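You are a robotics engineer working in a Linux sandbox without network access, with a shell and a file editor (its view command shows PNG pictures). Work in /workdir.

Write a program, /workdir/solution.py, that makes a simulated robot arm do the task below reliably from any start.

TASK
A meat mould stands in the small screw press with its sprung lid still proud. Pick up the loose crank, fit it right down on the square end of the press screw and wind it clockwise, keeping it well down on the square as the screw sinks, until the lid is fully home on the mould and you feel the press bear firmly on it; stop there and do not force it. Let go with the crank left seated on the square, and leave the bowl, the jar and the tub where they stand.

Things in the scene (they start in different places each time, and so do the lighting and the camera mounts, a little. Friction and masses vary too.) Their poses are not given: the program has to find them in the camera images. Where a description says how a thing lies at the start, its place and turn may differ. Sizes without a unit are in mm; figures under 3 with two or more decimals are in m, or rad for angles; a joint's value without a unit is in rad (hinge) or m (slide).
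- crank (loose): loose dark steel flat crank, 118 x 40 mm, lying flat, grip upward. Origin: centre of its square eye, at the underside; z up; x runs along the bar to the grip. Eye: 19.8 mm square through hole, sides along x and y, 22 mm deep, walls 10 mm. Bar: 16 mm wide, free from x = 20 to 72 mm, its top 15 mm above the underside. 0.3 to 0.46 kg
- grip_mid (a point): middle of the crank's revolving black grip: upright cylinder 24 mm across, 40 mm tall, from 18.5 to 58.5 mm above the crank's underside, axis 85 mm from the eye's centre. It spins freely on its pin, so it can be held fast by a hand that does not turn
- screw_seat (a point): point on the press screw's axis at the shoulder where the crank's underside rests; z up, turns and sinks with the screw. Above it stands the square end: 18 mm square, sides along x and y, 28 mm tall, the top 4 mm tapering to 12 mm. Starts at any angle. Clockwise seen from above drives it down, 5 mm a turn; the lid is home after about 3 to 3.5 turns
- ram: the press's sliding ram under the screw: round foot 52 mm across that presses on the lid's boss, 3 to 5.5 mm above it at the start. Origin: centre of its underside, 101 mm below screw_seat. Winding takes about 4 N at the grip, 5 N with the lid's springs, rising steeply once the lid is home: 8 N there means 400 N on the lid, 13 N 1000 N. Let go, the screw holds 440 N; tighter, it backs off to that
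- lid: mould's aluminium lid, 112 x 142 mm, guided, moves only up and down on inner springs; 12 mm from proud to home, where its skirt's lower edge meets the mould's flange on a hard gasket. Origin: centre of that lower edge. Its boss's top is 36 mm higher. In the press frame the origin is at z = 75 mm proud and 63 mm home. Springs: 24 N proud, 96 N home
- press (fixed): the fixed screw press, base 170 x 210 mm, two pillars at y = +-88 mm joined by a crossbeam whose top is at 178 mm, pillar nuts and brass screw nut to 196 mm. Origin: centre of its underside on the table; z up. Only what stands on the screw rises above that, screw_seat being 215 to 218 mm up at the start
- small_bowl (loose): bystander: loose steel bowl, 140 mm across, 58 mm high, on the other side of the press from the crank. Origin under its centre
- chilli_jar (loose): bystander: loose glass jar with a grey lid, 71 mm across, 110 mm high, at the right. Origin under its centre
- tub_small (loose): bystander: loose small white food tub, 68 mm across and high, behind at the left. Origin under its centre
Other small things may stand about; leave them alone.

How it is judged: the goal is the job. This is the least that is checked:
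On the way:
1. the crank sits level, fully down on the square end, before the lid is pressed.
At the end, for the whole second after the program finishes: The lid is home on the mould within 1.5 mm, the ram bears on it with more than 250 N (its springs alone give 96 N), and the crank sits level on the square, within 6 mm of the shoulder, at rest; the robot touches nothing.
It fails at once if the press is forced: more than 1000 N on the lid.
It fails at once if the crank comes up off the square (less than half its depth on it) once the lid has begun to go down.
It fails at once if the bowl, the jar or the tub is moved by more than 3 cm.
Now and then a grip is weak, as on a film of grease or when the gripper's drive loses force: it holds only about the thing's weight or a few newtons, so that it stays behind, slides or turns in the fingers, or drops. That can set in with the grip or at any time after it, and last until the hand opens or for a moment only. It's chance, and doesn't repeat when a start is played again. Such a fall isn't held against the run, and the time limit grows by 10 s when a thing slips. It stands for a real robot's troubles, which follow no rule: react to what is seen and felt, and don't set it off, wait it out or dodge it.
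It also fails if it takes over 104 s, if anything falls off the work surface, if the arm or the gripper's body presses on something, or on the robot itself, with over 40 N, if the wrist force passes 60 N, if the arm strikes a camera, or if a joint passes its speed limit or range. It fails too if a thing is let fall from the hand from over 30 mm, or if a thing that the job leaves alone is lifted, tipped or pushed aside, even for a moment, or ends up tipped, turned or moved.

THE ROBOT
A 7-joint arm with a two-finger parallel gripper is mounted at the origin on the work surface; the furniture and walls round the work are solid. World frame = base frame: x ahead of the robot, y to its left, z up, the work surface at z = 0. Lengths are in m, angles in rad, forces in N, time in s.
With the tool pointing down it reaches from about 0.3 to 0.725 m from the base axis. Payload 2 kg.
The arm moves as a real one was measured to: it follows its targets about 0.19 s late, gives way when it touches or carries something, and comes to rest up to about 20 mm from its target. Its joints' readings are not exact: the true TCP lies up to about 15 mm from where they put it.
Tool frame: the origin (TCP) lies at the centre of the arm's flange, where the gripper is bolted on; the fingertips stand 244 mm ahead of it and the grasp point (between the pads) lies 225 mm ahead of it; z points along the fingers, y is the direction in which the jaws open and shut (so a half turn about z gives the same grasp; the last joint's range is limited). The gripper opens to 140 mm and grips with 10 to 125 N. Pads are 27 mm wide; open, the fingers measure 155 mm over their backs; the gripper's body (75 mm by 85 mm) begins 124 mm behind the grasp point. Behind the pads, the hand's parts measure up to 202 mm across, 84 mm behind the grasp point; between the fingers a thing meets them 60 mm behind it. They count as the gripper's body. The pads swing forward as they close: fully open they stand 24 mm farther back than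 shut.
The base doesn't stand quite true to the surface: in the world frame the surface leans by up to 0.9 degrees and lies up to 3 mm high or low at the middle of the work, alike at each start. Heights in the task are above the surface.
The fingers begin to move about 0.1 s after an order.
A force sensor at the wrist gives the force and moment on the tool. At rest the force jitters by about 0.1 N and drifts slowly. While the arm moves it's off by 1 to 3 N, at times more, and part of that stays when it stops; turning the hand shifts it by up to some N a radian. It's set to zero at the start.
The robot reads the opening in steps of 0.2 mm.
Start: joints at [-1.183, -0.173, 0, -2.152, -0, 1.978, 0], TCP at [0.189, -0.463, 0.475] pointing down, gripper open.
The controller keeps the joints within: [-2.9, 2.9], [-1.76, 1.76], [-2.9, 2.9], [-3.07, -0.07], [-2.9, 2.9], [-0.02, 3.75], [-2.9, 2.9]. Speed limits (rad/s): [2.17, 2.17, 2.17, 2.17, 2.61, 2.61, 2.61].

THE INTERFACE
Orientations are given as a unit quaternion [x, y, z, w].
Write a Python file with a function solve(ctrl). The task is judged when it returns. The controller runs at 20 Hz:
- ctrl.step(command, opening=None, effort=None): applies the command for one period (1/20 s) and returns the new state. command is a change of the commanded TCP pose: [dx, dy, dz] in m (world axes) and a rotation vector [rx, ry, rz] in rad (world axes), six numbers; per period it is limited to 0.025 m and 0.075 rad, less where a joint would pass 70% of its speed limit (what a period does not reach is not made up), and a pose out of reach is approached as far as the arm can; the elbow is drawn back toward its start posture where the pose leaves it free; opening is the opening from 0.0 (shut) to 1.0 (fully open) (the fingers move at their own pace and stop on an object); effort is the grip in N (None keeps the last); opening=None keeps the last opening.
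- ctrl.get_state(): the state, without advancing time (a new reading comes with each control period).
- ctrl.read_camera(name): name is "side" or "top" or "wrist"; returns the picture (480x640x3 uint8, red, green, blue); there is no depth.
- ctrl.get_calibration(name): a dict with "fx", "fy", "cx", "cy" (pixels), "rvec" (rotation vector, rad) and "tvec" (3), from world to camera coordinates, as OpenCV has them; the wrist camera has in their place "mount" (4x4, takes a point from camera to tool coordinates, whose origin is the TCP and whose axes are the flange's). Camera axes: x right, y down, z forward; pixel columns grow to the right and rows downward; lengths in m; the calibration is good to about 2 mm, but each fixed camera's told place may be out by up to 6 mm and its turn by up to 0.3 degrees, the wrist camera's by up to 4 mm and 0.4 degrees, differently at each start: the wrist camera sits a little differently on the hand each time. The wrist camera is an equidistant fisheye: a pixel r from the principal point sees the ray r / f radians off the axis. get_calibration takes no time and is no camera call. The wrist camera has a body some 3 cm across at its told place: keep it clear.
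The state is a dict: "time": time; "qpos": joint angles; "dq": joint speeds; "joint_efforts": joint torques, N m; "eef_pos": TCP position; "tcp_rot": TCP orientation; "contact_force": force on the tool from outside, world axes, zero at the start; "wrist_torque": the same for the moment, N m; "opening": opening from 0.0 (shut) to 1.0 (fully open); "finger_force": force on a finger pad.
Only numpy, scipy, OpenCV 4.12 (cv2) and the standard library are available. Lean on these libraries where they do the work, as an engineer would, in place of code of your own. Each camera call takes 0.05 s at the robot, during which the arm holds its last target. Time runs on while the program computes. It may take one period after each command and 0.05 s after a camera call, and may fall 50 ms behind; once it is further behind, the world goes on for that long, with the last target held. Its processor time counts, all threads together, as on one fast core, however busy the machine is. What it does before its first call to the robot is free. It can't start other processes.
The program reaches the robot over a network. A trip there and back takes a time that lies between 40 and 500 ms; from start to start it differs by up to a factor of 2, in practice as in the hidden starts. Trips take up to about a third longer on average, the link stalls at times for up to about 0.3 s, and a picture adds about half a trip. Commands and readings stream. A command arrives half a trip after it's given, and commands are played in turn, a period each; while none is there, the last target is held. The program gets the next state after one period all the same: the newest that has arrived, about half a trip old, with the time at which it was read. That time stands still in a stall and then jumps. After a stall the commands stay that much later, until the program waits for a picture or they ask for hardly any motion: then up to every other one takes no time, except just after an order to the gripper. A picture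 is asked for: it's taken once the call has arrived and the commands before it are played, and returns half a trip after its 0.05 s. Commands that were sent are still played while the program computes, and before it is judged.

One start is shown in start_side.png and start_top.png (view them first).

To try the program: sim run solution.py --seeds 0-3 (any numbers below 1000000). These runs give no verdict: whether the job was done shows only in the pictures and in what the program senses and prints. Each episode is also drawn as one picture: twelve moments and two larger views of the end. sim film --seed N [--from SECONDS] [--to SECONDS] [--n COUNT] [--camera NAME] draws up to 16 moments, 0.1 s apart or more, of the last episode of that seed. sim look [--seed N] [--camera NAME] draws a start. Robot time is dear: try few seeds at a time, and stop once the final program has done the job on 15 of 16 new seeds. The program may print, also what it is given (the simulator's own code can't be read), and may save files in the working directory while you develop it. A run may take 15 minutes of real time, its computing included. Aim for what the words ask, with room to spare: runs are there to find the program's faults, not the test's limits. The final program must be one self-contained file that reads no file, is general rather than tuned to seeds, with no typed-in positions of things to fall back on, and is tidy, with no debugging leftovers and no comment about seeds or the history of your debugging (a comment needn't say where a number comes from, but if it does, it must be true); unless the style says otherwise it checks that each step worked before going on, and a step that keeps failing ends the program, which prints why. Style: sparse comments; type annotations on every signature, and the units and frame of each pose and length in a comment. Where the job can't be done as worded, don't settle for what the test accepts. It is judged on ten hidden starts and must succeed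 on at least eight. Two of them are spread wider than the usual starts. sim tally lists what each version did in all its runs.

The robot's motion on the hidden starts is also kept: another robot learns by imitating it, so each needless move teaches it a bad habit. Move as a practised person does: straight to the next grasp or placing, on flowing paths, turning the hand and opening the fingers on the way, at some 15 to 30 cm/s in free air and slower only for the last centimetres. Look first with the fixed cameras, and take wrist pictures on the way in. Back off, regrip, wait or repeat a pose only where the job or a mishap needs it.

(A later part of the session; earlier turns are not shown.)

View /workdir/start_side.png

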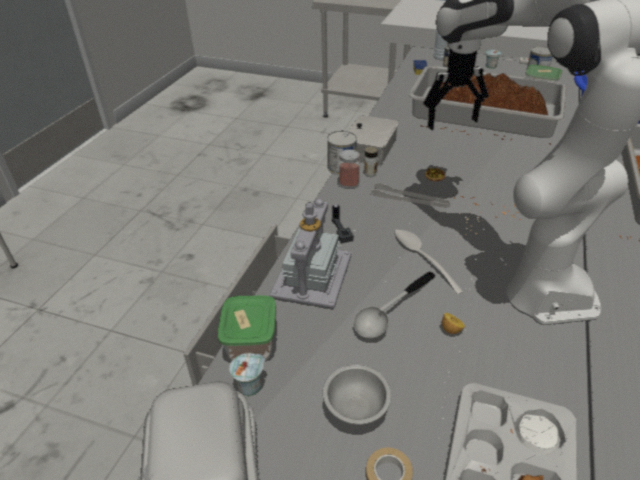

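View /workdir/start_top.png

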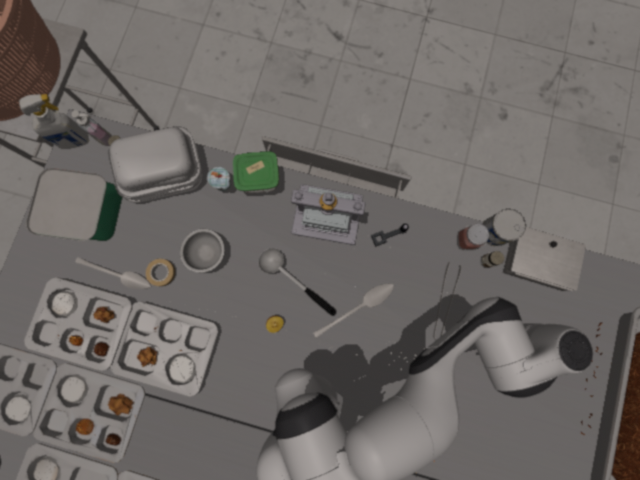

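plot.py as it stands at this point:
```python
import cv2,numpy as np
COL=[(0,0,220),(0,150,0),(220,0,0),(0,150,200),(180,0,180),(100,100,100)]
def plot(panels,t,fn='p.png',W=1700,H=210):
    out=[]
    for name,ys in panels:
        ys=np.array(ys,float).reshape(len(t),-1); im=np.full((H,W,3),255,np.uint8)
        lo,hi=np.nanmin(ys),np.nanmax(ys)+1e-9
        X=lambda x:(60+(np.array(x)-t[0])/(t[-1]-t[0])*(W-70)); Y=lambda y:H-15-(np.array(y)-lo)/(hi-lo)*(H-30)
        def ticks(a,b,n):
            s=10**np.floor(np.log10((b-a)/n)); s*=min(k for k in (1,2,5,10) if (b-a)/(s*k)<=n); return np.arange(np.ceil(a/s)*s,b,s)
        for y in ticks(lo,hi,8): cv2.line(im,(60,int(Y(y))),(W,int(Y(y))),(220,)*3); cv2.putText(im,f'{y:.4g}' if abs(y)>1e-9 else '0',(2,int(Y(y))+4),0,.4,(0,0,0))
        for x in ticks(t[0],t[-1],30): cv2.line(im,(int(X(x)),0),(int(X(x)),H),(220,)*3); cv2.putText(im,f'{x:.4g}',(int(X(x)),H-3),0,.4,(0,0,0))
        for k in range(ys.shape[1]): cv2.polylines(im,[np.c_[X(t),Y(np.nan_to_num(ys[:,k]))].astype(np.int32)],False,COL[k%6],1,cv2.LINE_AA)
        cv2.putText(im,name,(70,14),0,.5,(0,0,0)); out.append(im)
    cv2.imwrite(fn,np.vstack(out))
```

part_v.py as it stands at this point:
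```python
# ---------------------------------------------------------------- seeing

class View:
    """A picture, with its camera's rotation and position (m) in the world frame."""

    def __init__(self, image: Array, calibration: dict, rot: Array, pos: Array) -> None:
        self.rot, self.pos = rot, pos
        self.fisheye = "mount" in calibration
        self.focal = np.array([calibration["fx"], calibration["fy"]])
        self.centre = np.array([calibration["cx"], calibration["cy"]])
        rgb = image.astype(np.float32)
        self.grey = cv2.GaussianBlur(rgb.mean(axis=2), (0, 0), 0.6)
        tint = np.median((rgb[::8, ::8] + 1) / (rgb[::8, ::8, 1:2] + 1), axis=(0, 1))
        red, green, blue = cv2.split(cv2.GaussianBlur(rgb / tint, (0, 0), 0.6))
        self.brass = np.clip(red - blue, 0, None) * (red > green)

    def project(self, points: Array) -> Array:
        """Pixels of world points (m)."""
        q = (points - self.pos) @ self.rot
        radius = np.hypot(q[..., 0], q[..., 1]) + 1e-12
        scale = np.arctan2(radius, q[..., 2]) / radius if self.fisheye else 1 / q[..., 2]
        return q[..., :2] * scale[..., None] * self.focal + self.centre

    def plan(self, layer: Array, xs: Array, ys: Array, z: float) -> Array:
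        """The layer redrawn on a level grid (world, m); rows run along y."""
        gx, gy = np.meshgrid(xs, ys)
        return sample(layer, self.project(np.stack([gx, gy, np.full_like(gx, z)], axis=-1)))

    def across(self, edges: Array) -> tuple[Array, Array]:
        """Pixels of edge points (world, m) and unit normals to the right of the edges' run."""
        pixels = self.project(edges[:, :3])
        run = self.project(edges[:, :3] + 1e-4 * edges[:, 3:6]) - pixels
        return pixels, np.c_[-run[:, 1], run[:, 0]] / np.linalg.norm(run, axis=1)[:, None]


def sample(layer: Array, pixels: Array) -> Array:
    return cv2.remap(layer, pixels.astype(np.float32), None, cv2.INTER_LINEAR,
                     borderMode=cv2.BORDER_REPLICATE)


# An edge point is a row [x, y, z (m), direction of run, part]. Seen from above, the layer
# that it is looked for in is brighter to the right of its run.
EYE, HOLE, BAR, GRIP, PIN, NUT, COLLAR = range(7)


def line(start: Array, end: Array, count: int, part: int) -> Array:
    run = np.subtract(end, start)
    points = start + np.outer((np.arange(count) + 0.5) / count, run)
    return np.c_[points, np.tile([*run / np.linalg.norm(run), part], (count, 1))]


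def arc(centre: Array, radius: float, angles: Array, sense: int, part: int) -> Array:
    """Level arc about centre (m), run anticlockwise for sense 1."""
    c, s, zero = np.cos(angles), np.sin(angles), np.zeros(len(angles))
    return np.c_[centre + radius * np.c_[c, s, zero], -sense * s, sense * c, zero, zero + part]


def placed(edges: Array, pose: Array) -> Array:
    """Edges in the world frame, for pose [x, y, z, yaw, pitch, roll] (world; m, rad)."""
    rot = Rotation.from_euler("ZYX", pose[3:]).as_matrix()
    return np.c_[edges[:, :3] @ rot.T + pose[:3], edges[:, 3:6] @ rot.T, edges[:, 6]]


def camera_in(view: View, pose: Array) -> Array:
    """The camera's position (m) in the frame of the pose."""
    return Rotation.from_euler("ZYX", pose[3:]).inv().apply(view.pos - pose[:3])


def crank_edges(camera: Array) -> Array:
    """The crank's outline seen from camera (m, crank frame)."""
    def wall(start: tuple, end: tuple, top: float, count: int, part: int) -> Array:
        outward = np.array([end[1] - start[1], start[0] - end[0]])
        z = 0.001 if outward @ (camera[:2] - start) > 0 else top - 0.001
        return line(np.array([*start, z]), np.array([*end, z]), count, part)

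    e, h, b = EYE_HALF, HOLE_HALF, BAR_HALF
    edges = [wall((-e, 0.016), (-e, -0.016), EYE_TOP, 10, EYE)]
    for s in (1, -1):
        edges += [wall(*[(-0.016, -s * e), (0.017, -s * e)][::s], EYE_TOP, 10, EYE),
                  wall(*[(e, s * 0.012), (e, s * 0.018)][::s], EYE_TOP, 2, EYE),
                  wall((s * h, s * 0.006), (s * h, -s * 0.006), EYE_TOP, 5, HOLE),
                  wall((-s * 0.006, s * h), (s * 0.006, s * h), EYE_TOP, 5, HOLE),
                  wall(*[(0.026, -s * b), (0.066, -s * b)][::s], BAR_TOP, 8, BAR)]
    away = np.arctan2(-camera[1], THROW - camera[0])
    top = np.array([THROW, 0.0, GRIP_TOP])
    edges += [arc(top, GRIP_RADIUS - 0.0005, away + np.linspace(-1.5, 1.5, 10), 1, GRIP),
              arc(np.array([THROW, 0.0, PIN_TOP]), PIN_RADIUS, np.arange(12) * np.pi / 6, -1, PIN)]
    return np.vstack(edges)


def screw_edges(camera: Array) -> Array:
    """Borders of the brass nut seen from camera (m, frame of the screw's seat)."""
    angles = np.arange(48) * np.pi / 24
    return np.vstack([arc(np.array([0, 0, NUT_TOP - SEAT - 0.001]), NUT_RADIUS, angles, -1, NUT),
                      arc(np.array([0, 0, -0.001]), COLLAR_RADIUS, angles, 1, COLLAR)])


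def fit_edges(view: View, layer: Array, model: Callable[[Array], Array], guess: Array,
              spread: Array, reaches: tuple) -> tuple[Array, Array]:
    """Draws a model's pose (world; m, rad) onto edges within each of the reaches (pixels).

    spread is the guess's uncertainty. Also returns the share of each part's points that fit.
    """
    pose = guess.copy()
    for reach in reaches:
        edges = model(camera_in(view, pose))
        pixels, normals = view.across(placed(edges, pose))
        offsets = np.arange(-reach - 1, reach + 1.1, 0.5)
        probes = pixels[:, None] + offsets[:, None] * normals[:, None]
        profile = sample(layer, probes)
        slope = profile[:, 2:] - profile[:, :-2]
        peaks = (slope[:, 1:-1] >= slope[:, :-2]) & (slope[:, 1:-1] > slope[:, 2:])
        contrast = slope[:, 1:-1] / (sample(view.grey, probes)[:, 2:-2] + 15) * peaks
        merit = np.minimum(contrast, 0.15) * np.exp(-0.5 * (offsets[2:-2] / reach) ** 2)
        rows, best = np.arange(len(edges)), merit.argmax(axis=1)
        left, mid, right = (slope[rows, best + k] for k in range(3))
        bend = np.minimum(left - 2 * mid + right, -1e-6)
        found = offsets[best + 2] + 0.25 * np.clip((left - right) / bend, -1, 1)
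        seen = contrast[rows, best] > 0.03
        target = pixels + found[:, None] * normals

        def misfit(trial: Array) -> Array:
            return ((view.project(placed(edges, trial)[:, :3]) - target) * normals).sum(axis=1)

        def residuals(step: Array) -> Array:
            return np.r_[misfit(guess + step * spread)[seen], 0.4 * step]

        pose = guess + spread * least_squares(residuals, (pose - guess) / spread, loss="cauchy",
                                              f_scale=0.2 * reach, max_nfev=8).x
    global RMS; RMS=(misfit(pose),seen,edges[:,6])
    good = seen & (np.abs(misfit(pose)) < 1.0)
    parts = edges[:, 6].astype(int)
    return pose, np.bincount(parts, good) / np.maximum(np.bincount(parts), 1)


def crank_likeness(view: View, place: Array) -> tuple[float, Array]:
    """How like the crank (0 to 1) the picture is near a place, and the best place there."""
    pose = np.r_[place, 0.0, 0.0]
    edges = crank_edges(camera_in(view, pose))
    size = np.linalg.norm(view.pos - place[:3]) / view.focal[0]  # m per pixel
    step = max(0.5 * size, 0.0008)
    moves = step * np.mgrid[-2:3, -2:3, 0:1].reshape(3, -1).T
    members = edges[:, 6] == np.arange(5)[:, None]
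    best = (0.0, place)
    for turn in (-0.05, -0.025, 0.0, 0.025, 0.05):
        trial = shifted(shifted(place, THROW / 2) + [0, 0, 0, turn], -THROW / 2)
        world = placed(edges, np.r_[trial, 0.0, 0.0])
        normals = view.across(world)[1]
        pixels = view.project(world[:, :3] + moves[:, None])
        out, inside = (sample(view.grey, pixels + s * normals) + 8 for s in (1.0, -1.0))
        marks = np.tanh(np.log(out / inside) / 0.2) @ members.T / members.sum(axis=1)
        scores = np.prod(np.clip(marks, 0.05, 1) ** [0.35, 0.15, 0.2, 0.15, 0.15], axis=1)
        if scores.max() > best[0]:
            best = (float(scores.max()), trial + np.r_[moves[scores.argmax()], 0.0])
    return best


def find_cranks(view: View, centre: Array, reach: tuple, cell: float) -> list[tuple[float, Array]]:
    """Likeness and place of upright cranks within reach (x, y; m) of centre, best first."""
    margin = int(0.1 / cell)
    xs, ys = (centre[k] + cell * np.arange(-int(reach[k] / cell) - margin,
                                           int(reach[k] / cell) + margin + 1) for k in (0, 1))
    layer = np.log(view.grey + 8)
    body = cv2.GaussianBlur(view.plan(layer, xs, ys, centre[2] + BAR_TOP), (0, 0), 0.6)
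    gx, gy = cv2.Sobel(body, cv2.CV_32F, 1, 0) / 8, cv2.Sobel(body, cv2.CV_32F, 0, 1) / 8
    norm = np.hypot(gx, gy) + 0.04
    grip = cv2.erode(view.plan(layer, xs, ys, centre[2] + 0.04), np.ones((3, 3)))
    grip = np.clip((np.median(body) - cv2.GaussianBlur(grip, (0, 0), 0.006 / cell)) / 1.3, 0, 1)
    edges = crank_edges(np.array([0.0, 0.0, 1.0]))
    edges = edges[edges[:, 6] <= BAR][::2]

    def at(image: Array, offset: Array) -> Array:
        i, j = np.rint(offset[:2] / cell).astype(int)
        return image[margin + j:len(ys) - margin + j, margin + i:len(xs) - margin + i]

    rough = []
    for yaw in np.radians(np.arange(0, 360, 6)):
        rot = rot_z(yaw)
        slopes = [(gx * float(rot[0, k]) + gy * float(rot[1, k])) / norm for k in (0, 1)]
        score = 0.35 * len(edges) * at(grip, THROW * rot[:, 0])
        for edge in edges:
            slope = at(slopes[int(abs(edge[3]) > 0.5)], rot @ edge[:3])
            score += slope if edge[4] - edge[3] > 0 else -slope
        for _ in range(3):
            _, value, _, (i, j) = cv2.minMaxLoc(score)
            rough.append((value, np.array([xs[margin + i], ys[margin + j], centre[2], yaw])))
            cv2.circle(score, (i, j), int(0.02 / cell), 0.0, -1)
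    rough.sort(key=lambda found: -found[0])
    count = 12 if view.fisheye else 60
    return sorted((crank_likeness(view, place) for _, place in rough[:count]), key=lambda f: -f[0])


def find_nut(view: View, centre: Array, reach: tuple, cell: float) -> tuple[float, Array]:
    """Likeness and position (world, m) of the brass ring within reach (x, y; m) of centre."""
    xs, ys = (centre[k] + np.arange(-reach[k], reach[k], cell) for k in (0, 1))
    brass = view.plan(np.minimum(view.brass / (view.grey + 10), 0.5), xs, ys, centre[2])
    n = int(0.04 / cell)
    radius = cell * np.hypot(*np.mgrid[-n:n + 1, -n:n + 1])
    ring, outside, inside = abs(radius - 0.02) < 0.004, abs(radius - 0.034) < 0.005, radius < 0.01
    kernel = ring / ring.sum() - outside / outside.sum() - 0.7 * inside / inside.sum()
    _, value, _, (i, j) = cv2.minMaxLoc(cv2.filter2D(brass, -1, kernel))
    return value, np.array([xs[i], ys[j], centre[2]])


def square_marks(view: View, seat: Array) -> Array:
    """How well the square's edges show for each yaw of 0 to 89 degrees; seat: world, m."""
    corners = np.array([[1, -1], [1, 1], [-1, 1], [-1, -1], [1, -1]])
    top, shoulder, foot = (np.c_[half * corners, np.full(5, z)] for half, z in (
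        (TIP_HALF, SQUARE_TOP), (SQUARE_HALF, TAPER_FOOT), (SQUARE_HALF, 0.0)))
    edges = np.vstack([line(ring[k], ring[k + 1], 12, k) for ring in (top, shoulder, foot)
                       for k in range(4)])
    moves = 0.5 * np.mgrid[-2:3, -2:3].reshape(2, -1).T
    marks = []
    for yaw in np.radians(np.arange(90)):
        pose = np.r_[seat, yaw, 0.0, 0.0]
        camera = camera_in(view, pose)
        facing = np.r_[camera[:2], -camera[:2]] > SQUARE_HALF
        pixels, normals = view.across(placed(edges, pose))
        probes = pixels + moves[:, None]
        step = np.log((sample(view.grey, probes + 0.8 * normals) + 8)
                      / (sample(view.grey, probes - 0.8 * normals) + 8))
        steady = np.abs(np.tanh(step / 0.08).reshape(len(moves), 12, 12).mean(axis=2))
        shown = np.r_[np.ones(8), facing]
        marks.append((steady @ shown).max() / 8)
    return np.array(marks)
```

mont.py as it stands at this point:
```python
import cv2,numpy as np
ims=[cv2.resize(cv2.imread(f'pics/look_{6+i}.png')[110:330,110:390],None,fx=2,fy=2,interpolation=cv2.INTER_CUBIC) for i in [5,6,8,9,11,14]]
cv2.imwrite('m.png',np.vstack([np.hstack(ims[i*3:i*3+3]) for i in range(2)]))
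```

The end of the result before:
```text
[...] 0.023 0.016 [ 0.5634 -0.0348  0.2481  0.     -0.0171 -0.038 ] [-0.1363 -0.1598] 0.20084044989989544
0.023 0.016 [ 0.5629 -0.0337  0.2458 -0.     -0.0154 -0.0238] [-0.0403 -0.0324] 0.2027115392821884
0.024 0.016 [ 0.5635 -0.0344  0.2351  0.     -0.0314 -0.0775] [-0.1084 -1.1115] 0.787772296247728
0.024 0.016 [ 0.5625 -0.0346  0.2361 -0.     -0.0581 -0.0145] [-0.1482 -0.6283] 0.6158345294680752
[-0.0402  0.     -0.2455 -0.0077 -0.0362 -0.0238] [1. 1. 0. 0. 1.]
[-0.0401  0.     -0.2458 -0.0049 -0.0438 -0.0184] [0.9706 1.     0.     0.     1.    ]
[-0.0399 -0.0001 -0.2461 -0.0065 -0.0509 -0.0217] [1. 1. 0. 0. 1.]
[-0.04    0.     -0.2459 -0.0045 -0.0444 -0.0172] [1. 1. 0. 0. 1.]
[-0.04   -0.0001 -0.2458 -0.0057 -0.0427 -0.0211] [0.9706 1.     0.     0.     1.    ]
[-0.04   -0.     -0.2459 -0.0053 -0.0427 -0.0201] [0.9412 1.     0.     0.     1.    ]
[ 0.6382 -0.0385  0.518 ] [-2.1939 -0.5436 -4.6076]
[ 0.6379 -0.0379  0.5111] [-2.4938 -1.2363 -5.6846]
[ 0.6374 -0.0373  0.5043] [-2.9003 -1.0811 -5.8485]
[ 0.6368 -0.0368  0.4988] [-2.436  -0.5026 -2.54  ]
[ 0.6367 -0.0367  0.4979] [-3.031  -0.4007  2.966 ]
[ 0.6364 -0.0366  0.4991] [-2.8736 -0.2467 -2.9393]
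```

```bash
cd /workdir; sed -i 's/^PIN_RADIUS, PIN_TOP.*/PIN_RADIUS, PIN_TOP = 0.0055, 0.0615/; s/^NUT_RADIUS, NUT_TOP.*/NUT_RADIUS, NUT_TOP, COLLAR_RADIUS, SEAT = 0.0245, 0.196, 0.017, 0.2165/' part_a.py
python3 - <<'E'
s=open('part_v.py').read()
s=s.replace("    global RMS; RMS=(misfit(pose),seen,edges[:,6])\n","")
s=s.replace("top = np.array([THROW, 0.0, GRIP_TOP])","top = np.array([THROW, 0.0, GRIP_TOP - 0.002])")
s=s.replace('''def screw_edges(''','''def held_edges(camera: Array) -> Array:
    """The part of the crank's outline that the fingers do not border."""
    edges = crank_edges(camera)
    return edges[np.isin(edges[:, 6], (EYE, HOLE, PIN))]


def screw_edges(''')
open('part_v.py','w').write(s)
E
cat > t4.py <<'E'
exec(open('lib.py').read())
cal,log,pics=pickle.load(open('d/e1.pkl','rb'))
o=[];R=[]
for i in range(160):
    im=cv2.imread(f'pics/look_{6+i}.png')[...,::-1].copy(); v=mkview(cal,'top',im,None)
    t=time.time(); b=find_cranks(v,np.array([.5,0,0]),(.24,.52),.003); t=time.time()-t
    sec=next((c for c in b if np.hypot(*(c[1]-b[0][1])[:2])>.03),(0,))
    n=find_nut(v,np.array([.52,0,.2]),(.22,.3),.002)
    R.append((b[0][0],sec[0],n[0],t,*n[1][:2]))
    pose=np.r_[b[0][1],0,0]; E=placed(crank_edges(camera_in(v,pose)),pose)[::3]
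    d=draw(im,v,E,v.project(E[:,:3]).mean(0),28,112,1.6); cv2.putText(d,f'{i} {b[0][0]:.2f} {sec[0]:.2f}',(0,10),0,.4,(0,255,255)); o.append(d)
R=np.array(R); print(R.min(0),R.max(0),R.mean(0))
mont(o,16)
E
python3 t4.py
```

View /workdir/m.png

```text
[ 0.5552  0.345   0.2453  0.174   0.514  -0.052 ] [0.9537 0.5377 0.3262 0.3883 0.596  0.096 ] [0.8584 0.4264 0.2956 0.2334 0.5591 0.0192]
```

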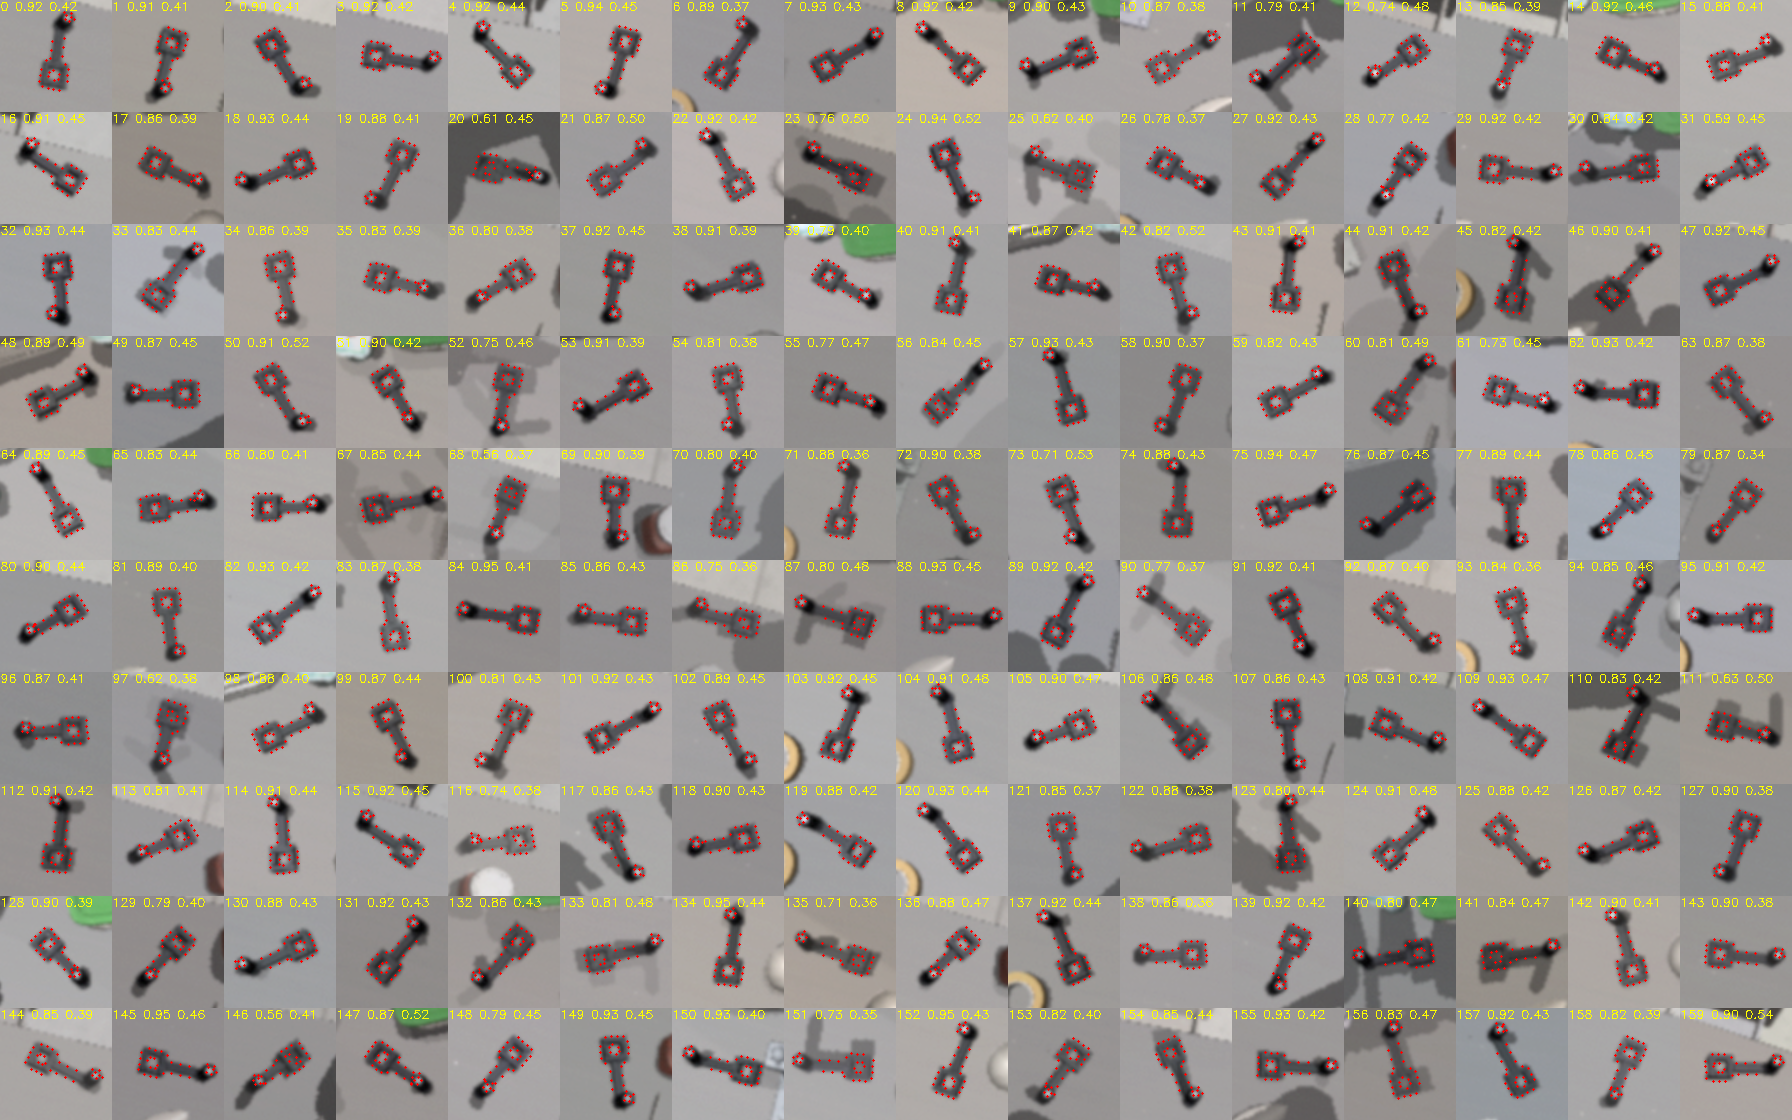

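```bash
cd /workdir; cat > part_m.py <<'E'
# ---------------------------------------------------------------- moving

DT = 0.05
FINGERTIPS = 0.244  # m along the tool's z
FULL_OPENING = 0.14
DOWN = np.diag([1.0, -1.0, -1.0])
WRIST_RANGE = 2.82
# Modified DH rows: a (m), d (m), alpha (rad).
LINKS = ((0, 0.333, 0), (0, 0, -np.pi / 2), (0, 0.316, np.pi / 2), (0.0825, 0, np.pi / 2),
         (-0.0825, 0.384, -np.pi / 2), (0, 0, np.pi / 2), (0.088, 0.107, np.pi / 2))
# The arm as springs in the joints (N m/rad) and at the flange (world; N/m, N m/rad), with the
# joints' friction and steady load (N m).
JOINT_SPRINGS = np.diag([40.0, 30, 50, 25, 35, 25, 10])
FLANGE_SPRINGS = np.diag([400.0, 400, 400, 15, 15, 15])
FRICTION = np.array([0.3, 1.0, 0.3, 0.8, 0.4, 0.55, 0.35])
STEADY_LOAD = np.array([0.0, -0.9, 0.0, 0.8, 0.0, -0.1, 0.0])


class Slipped(Exception):
    """The thing in the hand has gone or shifted."""


def tip_jacobians(joints: Array) -> tuple[Array, Array]:
    """World-frame Jacobians of the flange and of the point between the fingertips."""
    frame, axes, origins = np.eye(4), [], []
    for (a, d, alpha), angle in zip(LINKS, joints):
        ca, sa, c, s = np.cos(alpha), np.sin(alpha), np.cos(angle), np.sin(angle)
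        frame = frame @ [[c, -s, 0, a], [s * ca, c * ca, -sa, -d * sa],
                         [s * sa, c * sa, ca, d * ca], [0, 0, 0, 1]]
        axes.append(frame[:3, 2])
        origins.append(frame[:3, 3])
    axes, levers = np.array(axes), frame[:3, 3] - origins
    flange, tip = (np.vstack([np.cross(axes, levers + z * frame[:3, 2]).T, axes.T])
                   for z in (0.0, FINGERTIPS))
    return flange, tip


def azimuth(point: Array) -> float:
    return float(np.arctan2(point[1], point[0]))


class Arm:
    """Steers the point between the fingertips, making up for the arm's give and friction."""

    def __init__(self, ctrl: Any) -> None:
        self.ctrl = ctrl
        self.calibration = {name: ctrl.get_calibration(name) for name in ("top", "side", "wrist")}
        self.mount = np.array(self.calibration["wrist"]["mount"])  # camera to tool, m
        self.misread = np.zeros(3)  # true tool tilt less its reading, rad, turning with the base
        self.lean = np.zeros(3)  # wanted tilt of the hand, rad, about the axes of its place
        self.load = np.zeros(3)  # force that the hand is to exert, world, N
        self.trim = np.zeros(6)  # learnt offset of the target, world, m and rad
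        self.drive = np.zeros(7)  # share of each joint's friction being made up for
        self.least_opening = 0.0  # m; any less means that the held thing is gone
        self.lag = 6  # periods from a command to the reading that shows its effect
        self.state = ctrl.get_state()
        self.sense()
        self.sent = (np.array(self.state["eef_pos"]), Rotation.from_quat(self.state["tcp_rot"]))
        self.goal = self.place.copy()
        self.past = [self.aim(self.goal)] * 20
        self.error = np.zeros(6)  # world, m and rad
        self.forces = [self.force] * 8

    def sense(self) -> None:
        state = self.state
        self.flange = np.array(state["eef_pos"])
        self.righting = Rotation.from_rotvec(rot_z(azimuth(self.flange)) @ self.misread)
        self.rot = self.righting * Rotation.from_quat(state["tcp_rot"])
        axes = self.rot.as_matrix()
        rough = azimuth(self.flange) - state["qpos"][6]
        yaw = rough + wrap(azimuth(axes[:, 0]) - rough)
        self.place = np.r_[self.flange + FINGERTIPS * axes[:, 2], yaw]
        self.force = np.array(state["contact_force"])
        self.opening = state["opening"] * FULL_OPENING

    def aim(self, place: Array) -> tuple[Array, Rotation]:
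        """Fingertip position (m) and tool rotation in the world frame for a place."""
        turn = rot_z(place[3]) @ Rotation.from_rotvec(self.lean).as_matrix() @ DOWN
        return place[:3].copy(), Rotation.from_matrix(turn)

    def step(self, goal: Array, servo: tuple = (1, 1, 1, 1, 1, 1), opening: float | None = None,
             effort: float | None = None) -> None:
        """One period toward goal (a place); servo picks the world axes whose error is removed."""
        self.goal = np.array(goal, float)
        pos, rot = self.aim(self.goal)
        velocity = np.r_[pos - self.past[-1][0], (rot * self.past[-1][1].inv()).as_rotvec()] / DT
        self.past = self.past[1:] + [(pos, rot)]
        due_pos, due_rot = self.past[-1 - self.lag]
        self.error = np.r_[due_pos - self.place[:3], (due_rot * self.rot.inv()).as_rotvec()]
        pace = np.linalg.norm(np.r_[pos - due_pos, 0.15 * (rot * due_rot.inv()).as_rotvec()])
        error = self.error * servo * np.exp(-(pace / 0.025) ** 2)
        self.trim += DT * 1.3 * np.clip(error, -self.error_cap, self.error_cap)
        self.trim = np.clip(self.trim, -3 * self.error_cap, 3 * self.error_cap)

        flange, tip = tip_jacobians(self.state["qpos"])
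        wanted = np.linalg.pinv(tip) @ (velocity + 1.5 * error)
        self.drive += 0.35 * np.minimum(np.abs(wanted) / 0.008, 1) * (np.sign(wanted) - self.drive)
        torque = STEADY_LOAD + FRICTION * self.drive + tip[:3].T @ self.load
        springs = JOINT_SPRINGS + flange.T @ FLANGE_SPRINGS @ flange
        offset = self.trim + tip @ np.linalg.solve(springs, torque)
        rot = Rotation.from_rotvec(offset[3:]) * rot
        pos = pos + offset[:3] - rot.apply([0, 0, FINGERTIPS])
        self.send(pos, self.righting.inv() * rot, opening, effort)

    error_cap = np.array([0.008, 0.008, 0.008, 0.025, 0.025, 0.025])  # m and rad

    def send(self, pos: Array, rot: Rotation, opening: float | None, effort: float | None) -> None:
        """Commands the flange pose (world, m), within one period's limits; opening is in m."""
        move, turn = pos - self.sent[0], (rot * self.sent[1].inv()).as_rotvec()
        move *= min(1.0, 0.022 / (np.linalg.norm(move) + 1e-12))
        turn *= min(1.0, 0.072 / (np.linalg.norm(turn) + 1e-12))
        self.sent = (self.sent[0] + move, Rotation.from_rotvec(turn) * self.sent[1])
        share = None if opening is None else opening / FULL_OPENING
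        self.state = self.ctrl.step(np.r_[move, turn], opening=share, effort=effort)
        self.sense()
        self.forces = self.forces[1:] + [self.force]
        if self.opening < self.least_opening:
            self.least_opening = 0.0
            raise Slipped("the fingers closed on nothing")

    def travel(self, *legs: tuple[Array, float], opening: float | None = None) -> None:
        """Flows through (place, speed in m/s) legs, rounding their corners."""
        places, times = [self.goal], [0.0]
        for place, speed in legs:
            change = place - places[-1]
            wrist = change[3] - (azimuth(place) - azimuth(places[-1]))
            times.append(times[-1] + max(np.linalg.norm(change[:3]) / speed, abs(change[3]) / 1.25,
                                         abs(wrist) / 1.4, DT))
            places.append(place)
        blend = 0.3 if times[-1] > 0.6 else 0.2
        clock = np.arange(-blend, times[-1] + blend + DT, DT)
        path = np.array([np.interp(clock, times, column) for column in np.array(places).T]).T
        for place in gaussian_filter1d(path, blend / DT / 2, axis=0, mode="nearest", truncate=2)[1:]:
            self.step(place, opening=opening)

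    def hold(self, seconds: float, **orders: Any) -> None:
        for _ in range(round(seconds / DT)):
            self.step(self.goal, **orders)

    def mean_force(self, count: int = 8) -> Array:
        return np.mean(self.forces[-count:], axis=0)

    def look(self, name: str) -> View:
        """A picture; for the wrist camera the arm is first left to come nearly to rest."""
        calibration = self.calibration[name]
        if name != "wrist":
            rot = Rotation.from_rotvec(calibration["rvec"]).as_matrix().T
            image = self.ctrl.read_camera(name)
            self.state = self.ctrl.get_state()
            return View(image, calibration, rot, -rot @ calibration["tvec"])
        for _ in range(20):
            self.step(self.goal)
            if np.linalg.norm(tip_jacobians(self.state["qpos"])[1][:3] @ self.state["dq"]) < 0.03:
                break
        image = self.ctrl.read_camera(name)
        self.state = self.ctrl.get_state()
        self.sense()
        self.past = self.past[4:] + self.past[-1:] * 4
        return View(image, calibration, self.rot.as_matrix() @ self.mount[:3, :3],
                    self.flange + self.rot.apply(self.mount[:3, 3]))

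    def relevel(self, pose: Array) -> Array:
        """Takes a seen pose (world; m, rad) of something level as true level; returns its place."""
        normal = Rotation.from_euler("ZYX", pose[3:]).apply([0, 0, 1])
        turn = np.cross(normal, [0, 0, 1])
        self.misread += rot_z(-azimuth(self.flange)) @ turn
        before, fix = self.place, Rotation.from_rotvec(turn)
        self.sense()
        self.goal = self.goal + self.place - before
        self.past = [(pos + (self.place - before)[:3], rot) for pos, rot in self.past]
        return np.r_[self.flange + fix.apply(pose[:3] - self.flange), pose[3]]


E
cat > part_t.py <<'E'
# ---------------------------------------------------------------- the job

BAR_HOLD = 0.041  # m from the eye's centre to the pads' middle
BAR_OPENING, GRIP_OPENING = 0.040, 0.048
HOVER = 0.085  # m of the fingertips above the table for a look at the crank
OVER_PRESS = 0.295  # m of the fingertips above the table when passing the press
SPEED = 0.27
FREE = (0, 0, 0, 0, 0, 0)
SIDEWAYS = (1, 1, 0, 1, 1, 1)


def reachable_yaw(yaw: float, point: Array) -> float:
    """The hand's yaw nearest to yaw that the wrist can take at point (world, m)."""
    return azimuth(point) + float(np.clip(wrap(yaw - azimuth(point)), -WRIST_RANGE, WRIST_RANGE))


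class Job:
    def __init__(self, ctrl: Any) -> None:
        self.arm = Arm(ctrl)
        self.table = 0.0  # m, world
        self.seat = np.zeros(4)  # place of the screw's seat
        self.weight = 0.0  # N
        self.turned = 0.0  # rad wound so far

    def fly(self, target: Array, opening: float | None = None, rise: float = 0.0) -> None:
        """Goes to a place, first rise (m) straight up, and high enough to clear the press."""
        start = self.arm.goal
        first = shifted(start, up=rise)
        shares = np.linspace(0, 1, 25)[:, None]
        path = first + shares * (target - first)
        gaps = np.linalg.norm(path[:, :2] - self.seat[:2], axis=1)
        safe = self.table + OVER_PRESS
        near = np.flatnonzero((gaps < min(0.19, *gaps[[0, -1]][path[[0, -1], 2] < safe - 0.04] - 0.002, 1))
                              & (path[:, 2] < safe - 0.01))
        corners = [first] if rise else []
        if len(near):
            corners += [np.r_[path[k, :2], safe, 0.0] for k in near[[0, -1]]]
        corners = np.array([start, *corners, target])
        lengths = np.cumsum(np.r_[0, np.linalg.norm(np.diff(corners[:, :3], axis=0), axis=1)])
        lengths = np.maximum(lengths - rise, 0)
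        corners[:, 3] = start[3] + (target[3] - start[3]) * lengths / max(lengths[-1], 1e-9)
        corners[-1] = target
        self.arm.travel(*[(corner, SPEED) for corner in corners[1:]], opening=opening)

    def lower(self, target: Array, gate: float, limit: float, tolerance: float) -> bool:
        """Lowers the hand toward a place until it is pushed back with limit (N).

        It passes the height gate (world, m) only when within tolerance (m) of the place's axis.
        """
        arm = self.arm
        rest, goal, speed, waited = None, arm.goal.copy(), 0.0, 0.0
        while goal[2] > target[2] - 0.03:
            if rest is None:
                aligned = np.linalg.norm(arm.place[:2] - target[:2]) < tolerance * (1 + waited / 1.5)
                waited += DT
                if aligned and waited > 0.25:
                    rest = arm.mean_force(4)
            speed += 0.4 * ((0.03 if rest is not None or goal[2] > gate + 0.003 else 0.0) - speed)
            goal[2] -= speed * DT
            arm.step(goal, SIDEWAYS if arm.place[2] > gate - 0.008 else FREE)
            if rest is not None and arm.mean_force(2)[2] - rest[2] > limit:
                return True
        return False

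    def see_crank(self, view: View, near: Array, reach: float) -> Array | None:
        """Pose (world; m, rad) of the crank standing within reach (m) of near, if it is seen."""
        spread = np.array([0.01, 0.01, 0.015, 0.1, 0.03, 0.03])
        best, best_share = None, 0.55
        for _, place in find_cranks(view, near, (reach, reach), 0.002)[:3]:
            pose, shares = fit_edges(view, view.grey, crank_edges, np.r_[place, 0, 0], spread, (6, 3, 2))
            share = shares[[EYE, HOLE, BAR, PIN]].mean()
            DBG("crank", pose, shares)
            if share > best_share:
                best, best_share = pose, share
            if share > 0.85:
                break
        return best

    def see_held(self, view: View) -> Array:
        """Pose of the held crank (m, rad) in the hand's frame: at the fingertips, z up."""
        arm = self.arm
        view.rot, view.pos = DOWN @ arm.mount[:3, :3], DOWN @ arm.mount[:3, 3] + [0, 0, FINGERTIPS]
        spread = np.array([0.01, 0.005, 0.006, 0.03, 0.1, 0.03])
        best, best_share = None, 0.6
        for along, pitch in ((0, 0), (0.006, 0), (-0.006, 0), (0, -0.2)):
            guess = np.array([along - BAR_HOLD, 0, 0, 0, pitch, 0])
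            pose, shares = fit_edges(view, view.grey, held_edges, guess, spread, (8, 4, 2))
            share = shares[[EYE, HOLE, PIN]].mean()
            DBG("held", pose, shares)
            if share > best_share:
                best, best_share = pose, share
            if share > 0.85:
                break
        if best is None or abs(best[4]) > 0.12 or best[2] < -0.009:
            raise Slipped("the crank shifted in the fingers")
        return best

    def see_screw(self, view: View) -> Array:
        """Pose (world; m, rad) of the screw's seat, its yaw to within quarter turns."""
        likeness, ring = find_nut(view, self.seat[:3] - [0, 0, 0.012], (0.06, 0.06), 0.001)
        guess = np.r_[ring[:2], self.seat[2], 0, 0, 0]
        spread = np.array([0.01, 0.01, 0.003, 1e-4, 0.004, 0.004])
        pose, shares = fit_edges(view, view.brass, screw_edges, guess, spread, (5, 3, 2))
        marks = square_marks(view, pose[:3])
        pose[3] = np.radians(gaussian_filter1d(marks, 2.0, mode="wrap").argmax())
        DBG("screw", pose, shares, likeness, marks.max(), np.median(marks))
        if shares[NUT] < 0.4 or shares[COLLAR] < 0.4:
            raise Failure("the screw was not seen from the wrist")
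        return pose

    def pick(self, rough: Array) -> None:
        """Takes the crank, which lies near the place rough, by its bar."""
        arm = self.arm
        hover = shifted(rough, BAR_HOLD, HOVER)
        hover[3] = reachable_yaw(hover[3], hover)
        self.fly(hover, BAR_OPENING)
        pose = self.see_crank(arm.look("wrist"), rough, 0.04)
        if pose is None:
            raise Failure("the crank was not seen from the wrist")
        crank = arm.relevel(pose)
        yaw = reachable_yaw(crank[3], shifted(crank, BAR_HOLD))
        target = shifted(crank, BAR_HOLD + 0.015 * abs(wrap(yaw - crank[3])))
        target[3] = yaw
        arm.travel((shifted(target, up=0.06), 0.12), (shifted(target, up=0.03), 0.12))
        touched = self.lower(target, target[2] + 0.026, 2.0, 0.004)
        DBG("touch", touched, arm.place, target)
        if not touched or arm.place[2] > target[2] + 0.011:
            raise Failure("the fingers did not reach the table beside the bar")
        self.table = arm.place[2]
        arm.goal[2] = self.table - 0.002
        arm.hold(0.6, servo=FREE, opening=0.0, effort=100.0)
        DBG("closed", arm.opening, arm.place)
        if not 0.008 < arm.opening < 0.02:
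            raise Failure("the bar is not between the fingers")
        arm.least_opening = 0.006

    def hand_for(self, held: Array, place: Array) -> Array:
        """The hand's place that puts the held crank (hand frame) at a place."""
        lean = Rotation.from_rotvec(self.arm.lean)
        yaw = place[3] - held[3]
        return np.r_[place[:3] - rot_z(yaw) @ lean.apply(held[:3]), yaw]

    def fit(self) -> None:
        """Carries the crank to the screw and seats it on the square."""
        arm = self.arm
        self.seat[2] = self.table + SEAT
        self.seat[3] = azimuth(self.seat) + np.clip(arm.goal[3] - azimuth(self.seat), -1.7, 1.7)
        arm.load = np.array([0.0, 0.0, 3.7])
        self.fly(shifted(self.seat, BAR_HOLD + 0.036, SQUARE_TOP + 0.045), rise=0.05)
        for last in (False, True):
            view = arm.look("wrist")
            screw = self.see_screw(view)
            held = self.see_held(view)
            arm.lean = np.array([-held[5], -held[4], 0.0])
            self.seat = np.r_[screw[:3], self.seat[3] + wrap(screw[3] - self.seat[3], np.pi / 2)]
            if not last:
                arm.travel((self.hand_for(held, shifted(self.seat, 0.036, SQUARE_TOP + 0.025)), 0.12))
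        target = self.hand_for(held, self.seat)
        arm.travel((shifted(target, up=SQUARE_TOP + 0.014), 0.1))
        self.lower(target, target[2] + SQUARE_TOP + 0.006, 9.0, 0.0012)
        DBG("seated", arm.place, target)
        if arm.place[2] > target[2] + 0.005:
            raise Failure("the crank did not go down on the square")
        arm.least_opening = 0.0
        self.seat[2] += arm.place[2] - target[2]
        arm.goal[2] = arm.place[2] - 0.004
        arm.hold(0.15, servo=FREE)
        arm.load = np.zeros(3)
        arm.hold(0.3, servo=FREE, opening=GRIP_OPENING)
        arm.lean = np.zeros(3)

    def wind(self) -> None:
        arm = self.arm
        target = shifted(self.seat, THROW, GRIP_FOOT + 0.007)
        arm.travel((shifted(target, -0.035, -0.004), 0.1), (target, 0.1))
        arm.hold(0.3)
        pose = self.see_crank(arm.look("wrist"), self.seat, 0.015)
        DBG("on screw", pose, self.seat)
        arm.hold(0.3)
        rest = arm.mean_force()
        arm.hold(0.6, servo=FREE, opening=0.0, effort=60.0)
        DBG("grip", arm.opening)
        arm.least_opening = 0.015
        start = pose[3]
        centre = arm.place[:2] - THROW * rot_z(start)[:2, 0]
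        height, yaw = arm.place[2], arm.goal[3]
        lead, speed, angle = 0.0, 0.0, start
        while True:
            spoke = arm.place[:2] - centre
            angle += wrap(azimuth(spoke) - angle)
            self.turned = start - angle
            radial, onward = rot_z(angle)[:, 0], -rot_z(angle)[:, 1]
            force = arm.mean_force(2) - rest
            push = -force @ onward
            LOG(turned=self.turned, push=push, rad=force @ radial, fz=force[2], r=np.linalg.norm(spoke), lead=lead, cx=centre[0], cy=centre[1], h=height)
            centre = centre + 0.03 * (np.linalg.norm(spoke) - THROW) * radial[:2]
            height += DT * 0.001 * np.clip(force[2] - 3.0, -3, 3)
            if (self.turned > 2.8 * 2 * np.pi and push > 9.0) or push > 14 or self.turned > 3.8 * 2 * np.pi:
                break
            wanted = 0.13 if lead < 2.75 * 2 * np.pi else 0.03
            speed += np.clip(wanted - speed, -0.006, 0.008)
            lead += speed * DT / THROW
            arm.load += 0.3 * (-4.0 * rot_z(start - lead)[:, 1] - [0, 0, 3.0] - arm.load)
            arm.step(np.r_[centre + THROW * rot_z(start - lead)[:2, 0],
                           height - PITCH * lead / (2 * np.pi), yaw], FREE)
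        DBG("stop", self.turned / 2 / np.pi, push)
        arm.hold(1.0, servo=FREE)
        arm.least_opening = 0.0
        arm.load = np.zeros(3)
        arm.goal[:2] = arm.place[:2]
        arm.hold(0.5, servo=FREE)
        arm.hold(0.4, servo=FREE, opening=GRIP_OPENING)
        arm.look("wrist")
        arm.travel((shifted(arm.goal, up=0.08), 0.15))

    def run(self) -> None:
        view = self.arm.look("top")
        self.seat[:3] = find_nut(view, np.array([0.52, 0, 0.2]), (0.22, 0.3), 0.002)[1]
        crank = find_cranks(view, np.array([0.5, 0, 0]), (0.24, 0.52), 0.003)[0][1]
        self.pick(crank)
        self.fit()
        self.wind()


def solve(ctrl: Any) -> None:
    try:
        Job(ctrl).run()
    except (Failure, Slipped) as trouble:
        print(f"Stopped: {trouble}")
E
cat > part_d.py <<'E'

import pickle,os,glob
np.set_printoptions(precision=4,suppress=True,linewidth=170)
_L=[];_P=[];_X={};_A=[None];_D=[]
def DBG(*a):
    t=round(_A[0].state['time'],2); _D.append((t,)+a); print(t,*[np.round(x,4) if isinstance(x,float) else x for x in a])
def LOG(**k): _X.update(k)
_send=Arm.send; _init=Arm.__init__; _look=Arm.look; _solve=solve
def send(s,*a):
    _L.append(dict(s.state,goal=s.goal.copy(),place=s.place.copy(),error=s.error.copy(),trim=s.trim.copy(),drive=s.drive.copy(),sent=s.sent[0].copy(),sentq=s.sent[1].as_quat(),**_X)); _X.clear()
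    _send(s,*a)
class _C:
    def __init__(s,c): s.c=c
    def __getattr__(s,n): return getattr(s.c,n)
    def read_camera(s,n): s.im=s.c.read_camera(n); return s.im
def init(s,c): _A[0]=s; _init(s,_C(c))
def look(s,n):
    v=_look(s,n); _P.append((n,s.ctrl.im,s.state,v.rot.copy(),v.pos.copy())); return v
Arm.send=send; Arm.__init__=init; Arm.look=look
def solve(ctrl):
    try: _solve(ctrl)
    finally:
        key='%04d'%(abs(_A[0].calibration['top']['tvec'].sum())*1e6%1e4)
        fn='d/r%03d_%s.pkl'%(len(glob.glob('d/r*.pkl')),key); print(fn)
        pickle.dump((_A[0].calibration,_L,_P,_D),open(fn,'wb'))
E
cat > build.sh <<'E'
cat part_a.py part_v.py part_m.py part_t.py part_d.py > dev.py
cat part_a.py part_v.py part_m.py part_t.py | grep -v -E '^\s*(DBG|LOG)\(' > solution.py
E
cat > an.py <<'E'
exec(open('lib.py').read())
import sys,glob
from plot import plot
def load(k): return pickle.load(open(sorted(glob.glob(f'd/r*{k}*.pkl'))[-1],'rb'))
if __name__=='__main__':
    cal,log,pics,D=load(sys.argv[1]); a,b=float(sys.argv[2]),float(sys.argv[3])
    log=[l for l in log if a<=l['time']<=b]
    L=lambda k:np.array([l.get(k,0) for l in log]); t=L('time')
    if len(sys.argv)>4:
        log=[l for l in log if 'push' in l]; t=L('time')
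        plot([('turns',L('turned')/2/np.pi),('push,rad,fz',np.c_[L('push'),L('rad'),L('fz')]),('r',L('r')*1e3),('lead mm',(L('lead')-L('turned'))*85),('c,h',np.c_[L('cx')-L('cx')[0],L('cy')-L('cy')[0],L('h')-L('h')[0],L('place')[:,2]-L('place')[0,2]+L('turned')/2/np.pi*.005]*1e3),('rot',np.degrees(L('error')[:,3:])),('M',L('wrist_torque'))],t)
    else:
        plot([('place',L('place')[:,:3]),('err mm',np.clip(L('error')[:,:3]*1e3,-15,15)),('rot deg',np.clip(np.degrees(L('error')[:,3:]),-4,4)),('trim',L('trim')*1e3),('F',L('contact_force')),('M',L('wrist_torque')),('op',np.c_[L('opening'),L('finger_force')/100])],t)
E
sh build.sh; sim run dev.py --seeds 0; python3 an.py r 0 20
```

View /workdir/p.png

```text
seed 0: ran (46.96 s, 0.75 s of it while the program computed)
  peaks (forces smoothed over 0.04 s; joint_speed as a share of its limit): {'wrist_N': 13.6, 'joint_speed': 0.28}
  printed:
    3.18 crank [ 0.4974 -0.3273  0.0109  6.0917 -0.0175 -0.0381] [1. 1. 1. 1. 1.]
    5.71 touch True [ 0.5342 -0.3256  0.0116 -0.1865] [ 0.5345 -0.3222  0.0113 -0.1915]
    6.31 closed 0.01 [ 0.5367 -0.3211  0.0131 -0.1907]
    9.22 screw [ 0.5564 -0.0264  0.2331  1.0472  0.0137  0.0061] [0.     0.     0.     0.     0.     1.     0.9167] 0.3662 0.5712 0.2877
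    9.22 held [-0.0414  0.0001 -0.0021  0.0061 -0.0149  0.0155] [1.   0.95 0.   0.   1.  ]
    10.53 screw [ 0.5561 -0.0248  0.2324  1.0472  0.0017  0.0105] [0.     0.     0.     0.     0.     1.     0.9167] 0.3741 0.6132 0.2836
    10.53 held [-0.0414 -0.     -0.0024  0.002  -0.0101  0.0076] [1. 1. 0. 0. 1.]
    13.73 seated [ 0.5929 -0.0477  0.2288 -0.5343] [ 0.592  -0.0456  0.2345 -0.5256]
    16.01 crank [ 0.5562 -0.0257  0.23    5.7698  0.09   -0.0065] [0.9118 0.5    1.     1.     1.    ]
    16.01 on screw [ 0.5562 -0.0257  0.23    5.7698  0.09   -0.0065] [ 0.5561 -0.0248  0.2268 -0.5236]
    16.99 grip 0.0207
    42.19 stop 3.5358 9.1494
    d/r000_3178.pkl
seed 0 drawn, picture: /workdir/pics/film_3_0.png
1 run
Traceback (most recent call last):
  File "/workdir/an.py", line 6, in <module>
    cal,log,pics,D=load(sys.argv[1]); a,b=float(sys.argv[2]),float(sys.argv[3])
                   ~~~~^^^^^^^^^^^^^
  File "/workdir/an.py", line 4, in load
    def load(k): return pickle.load(open(sorted(glob.glob(f'd/r*{k}*.pkl'))[-1],'rb'))
                                         ~~~~~~~~~~~~~~~~~~~~~~~~~~~~~~~~~~^^^^
IndexError: list index out of range
```

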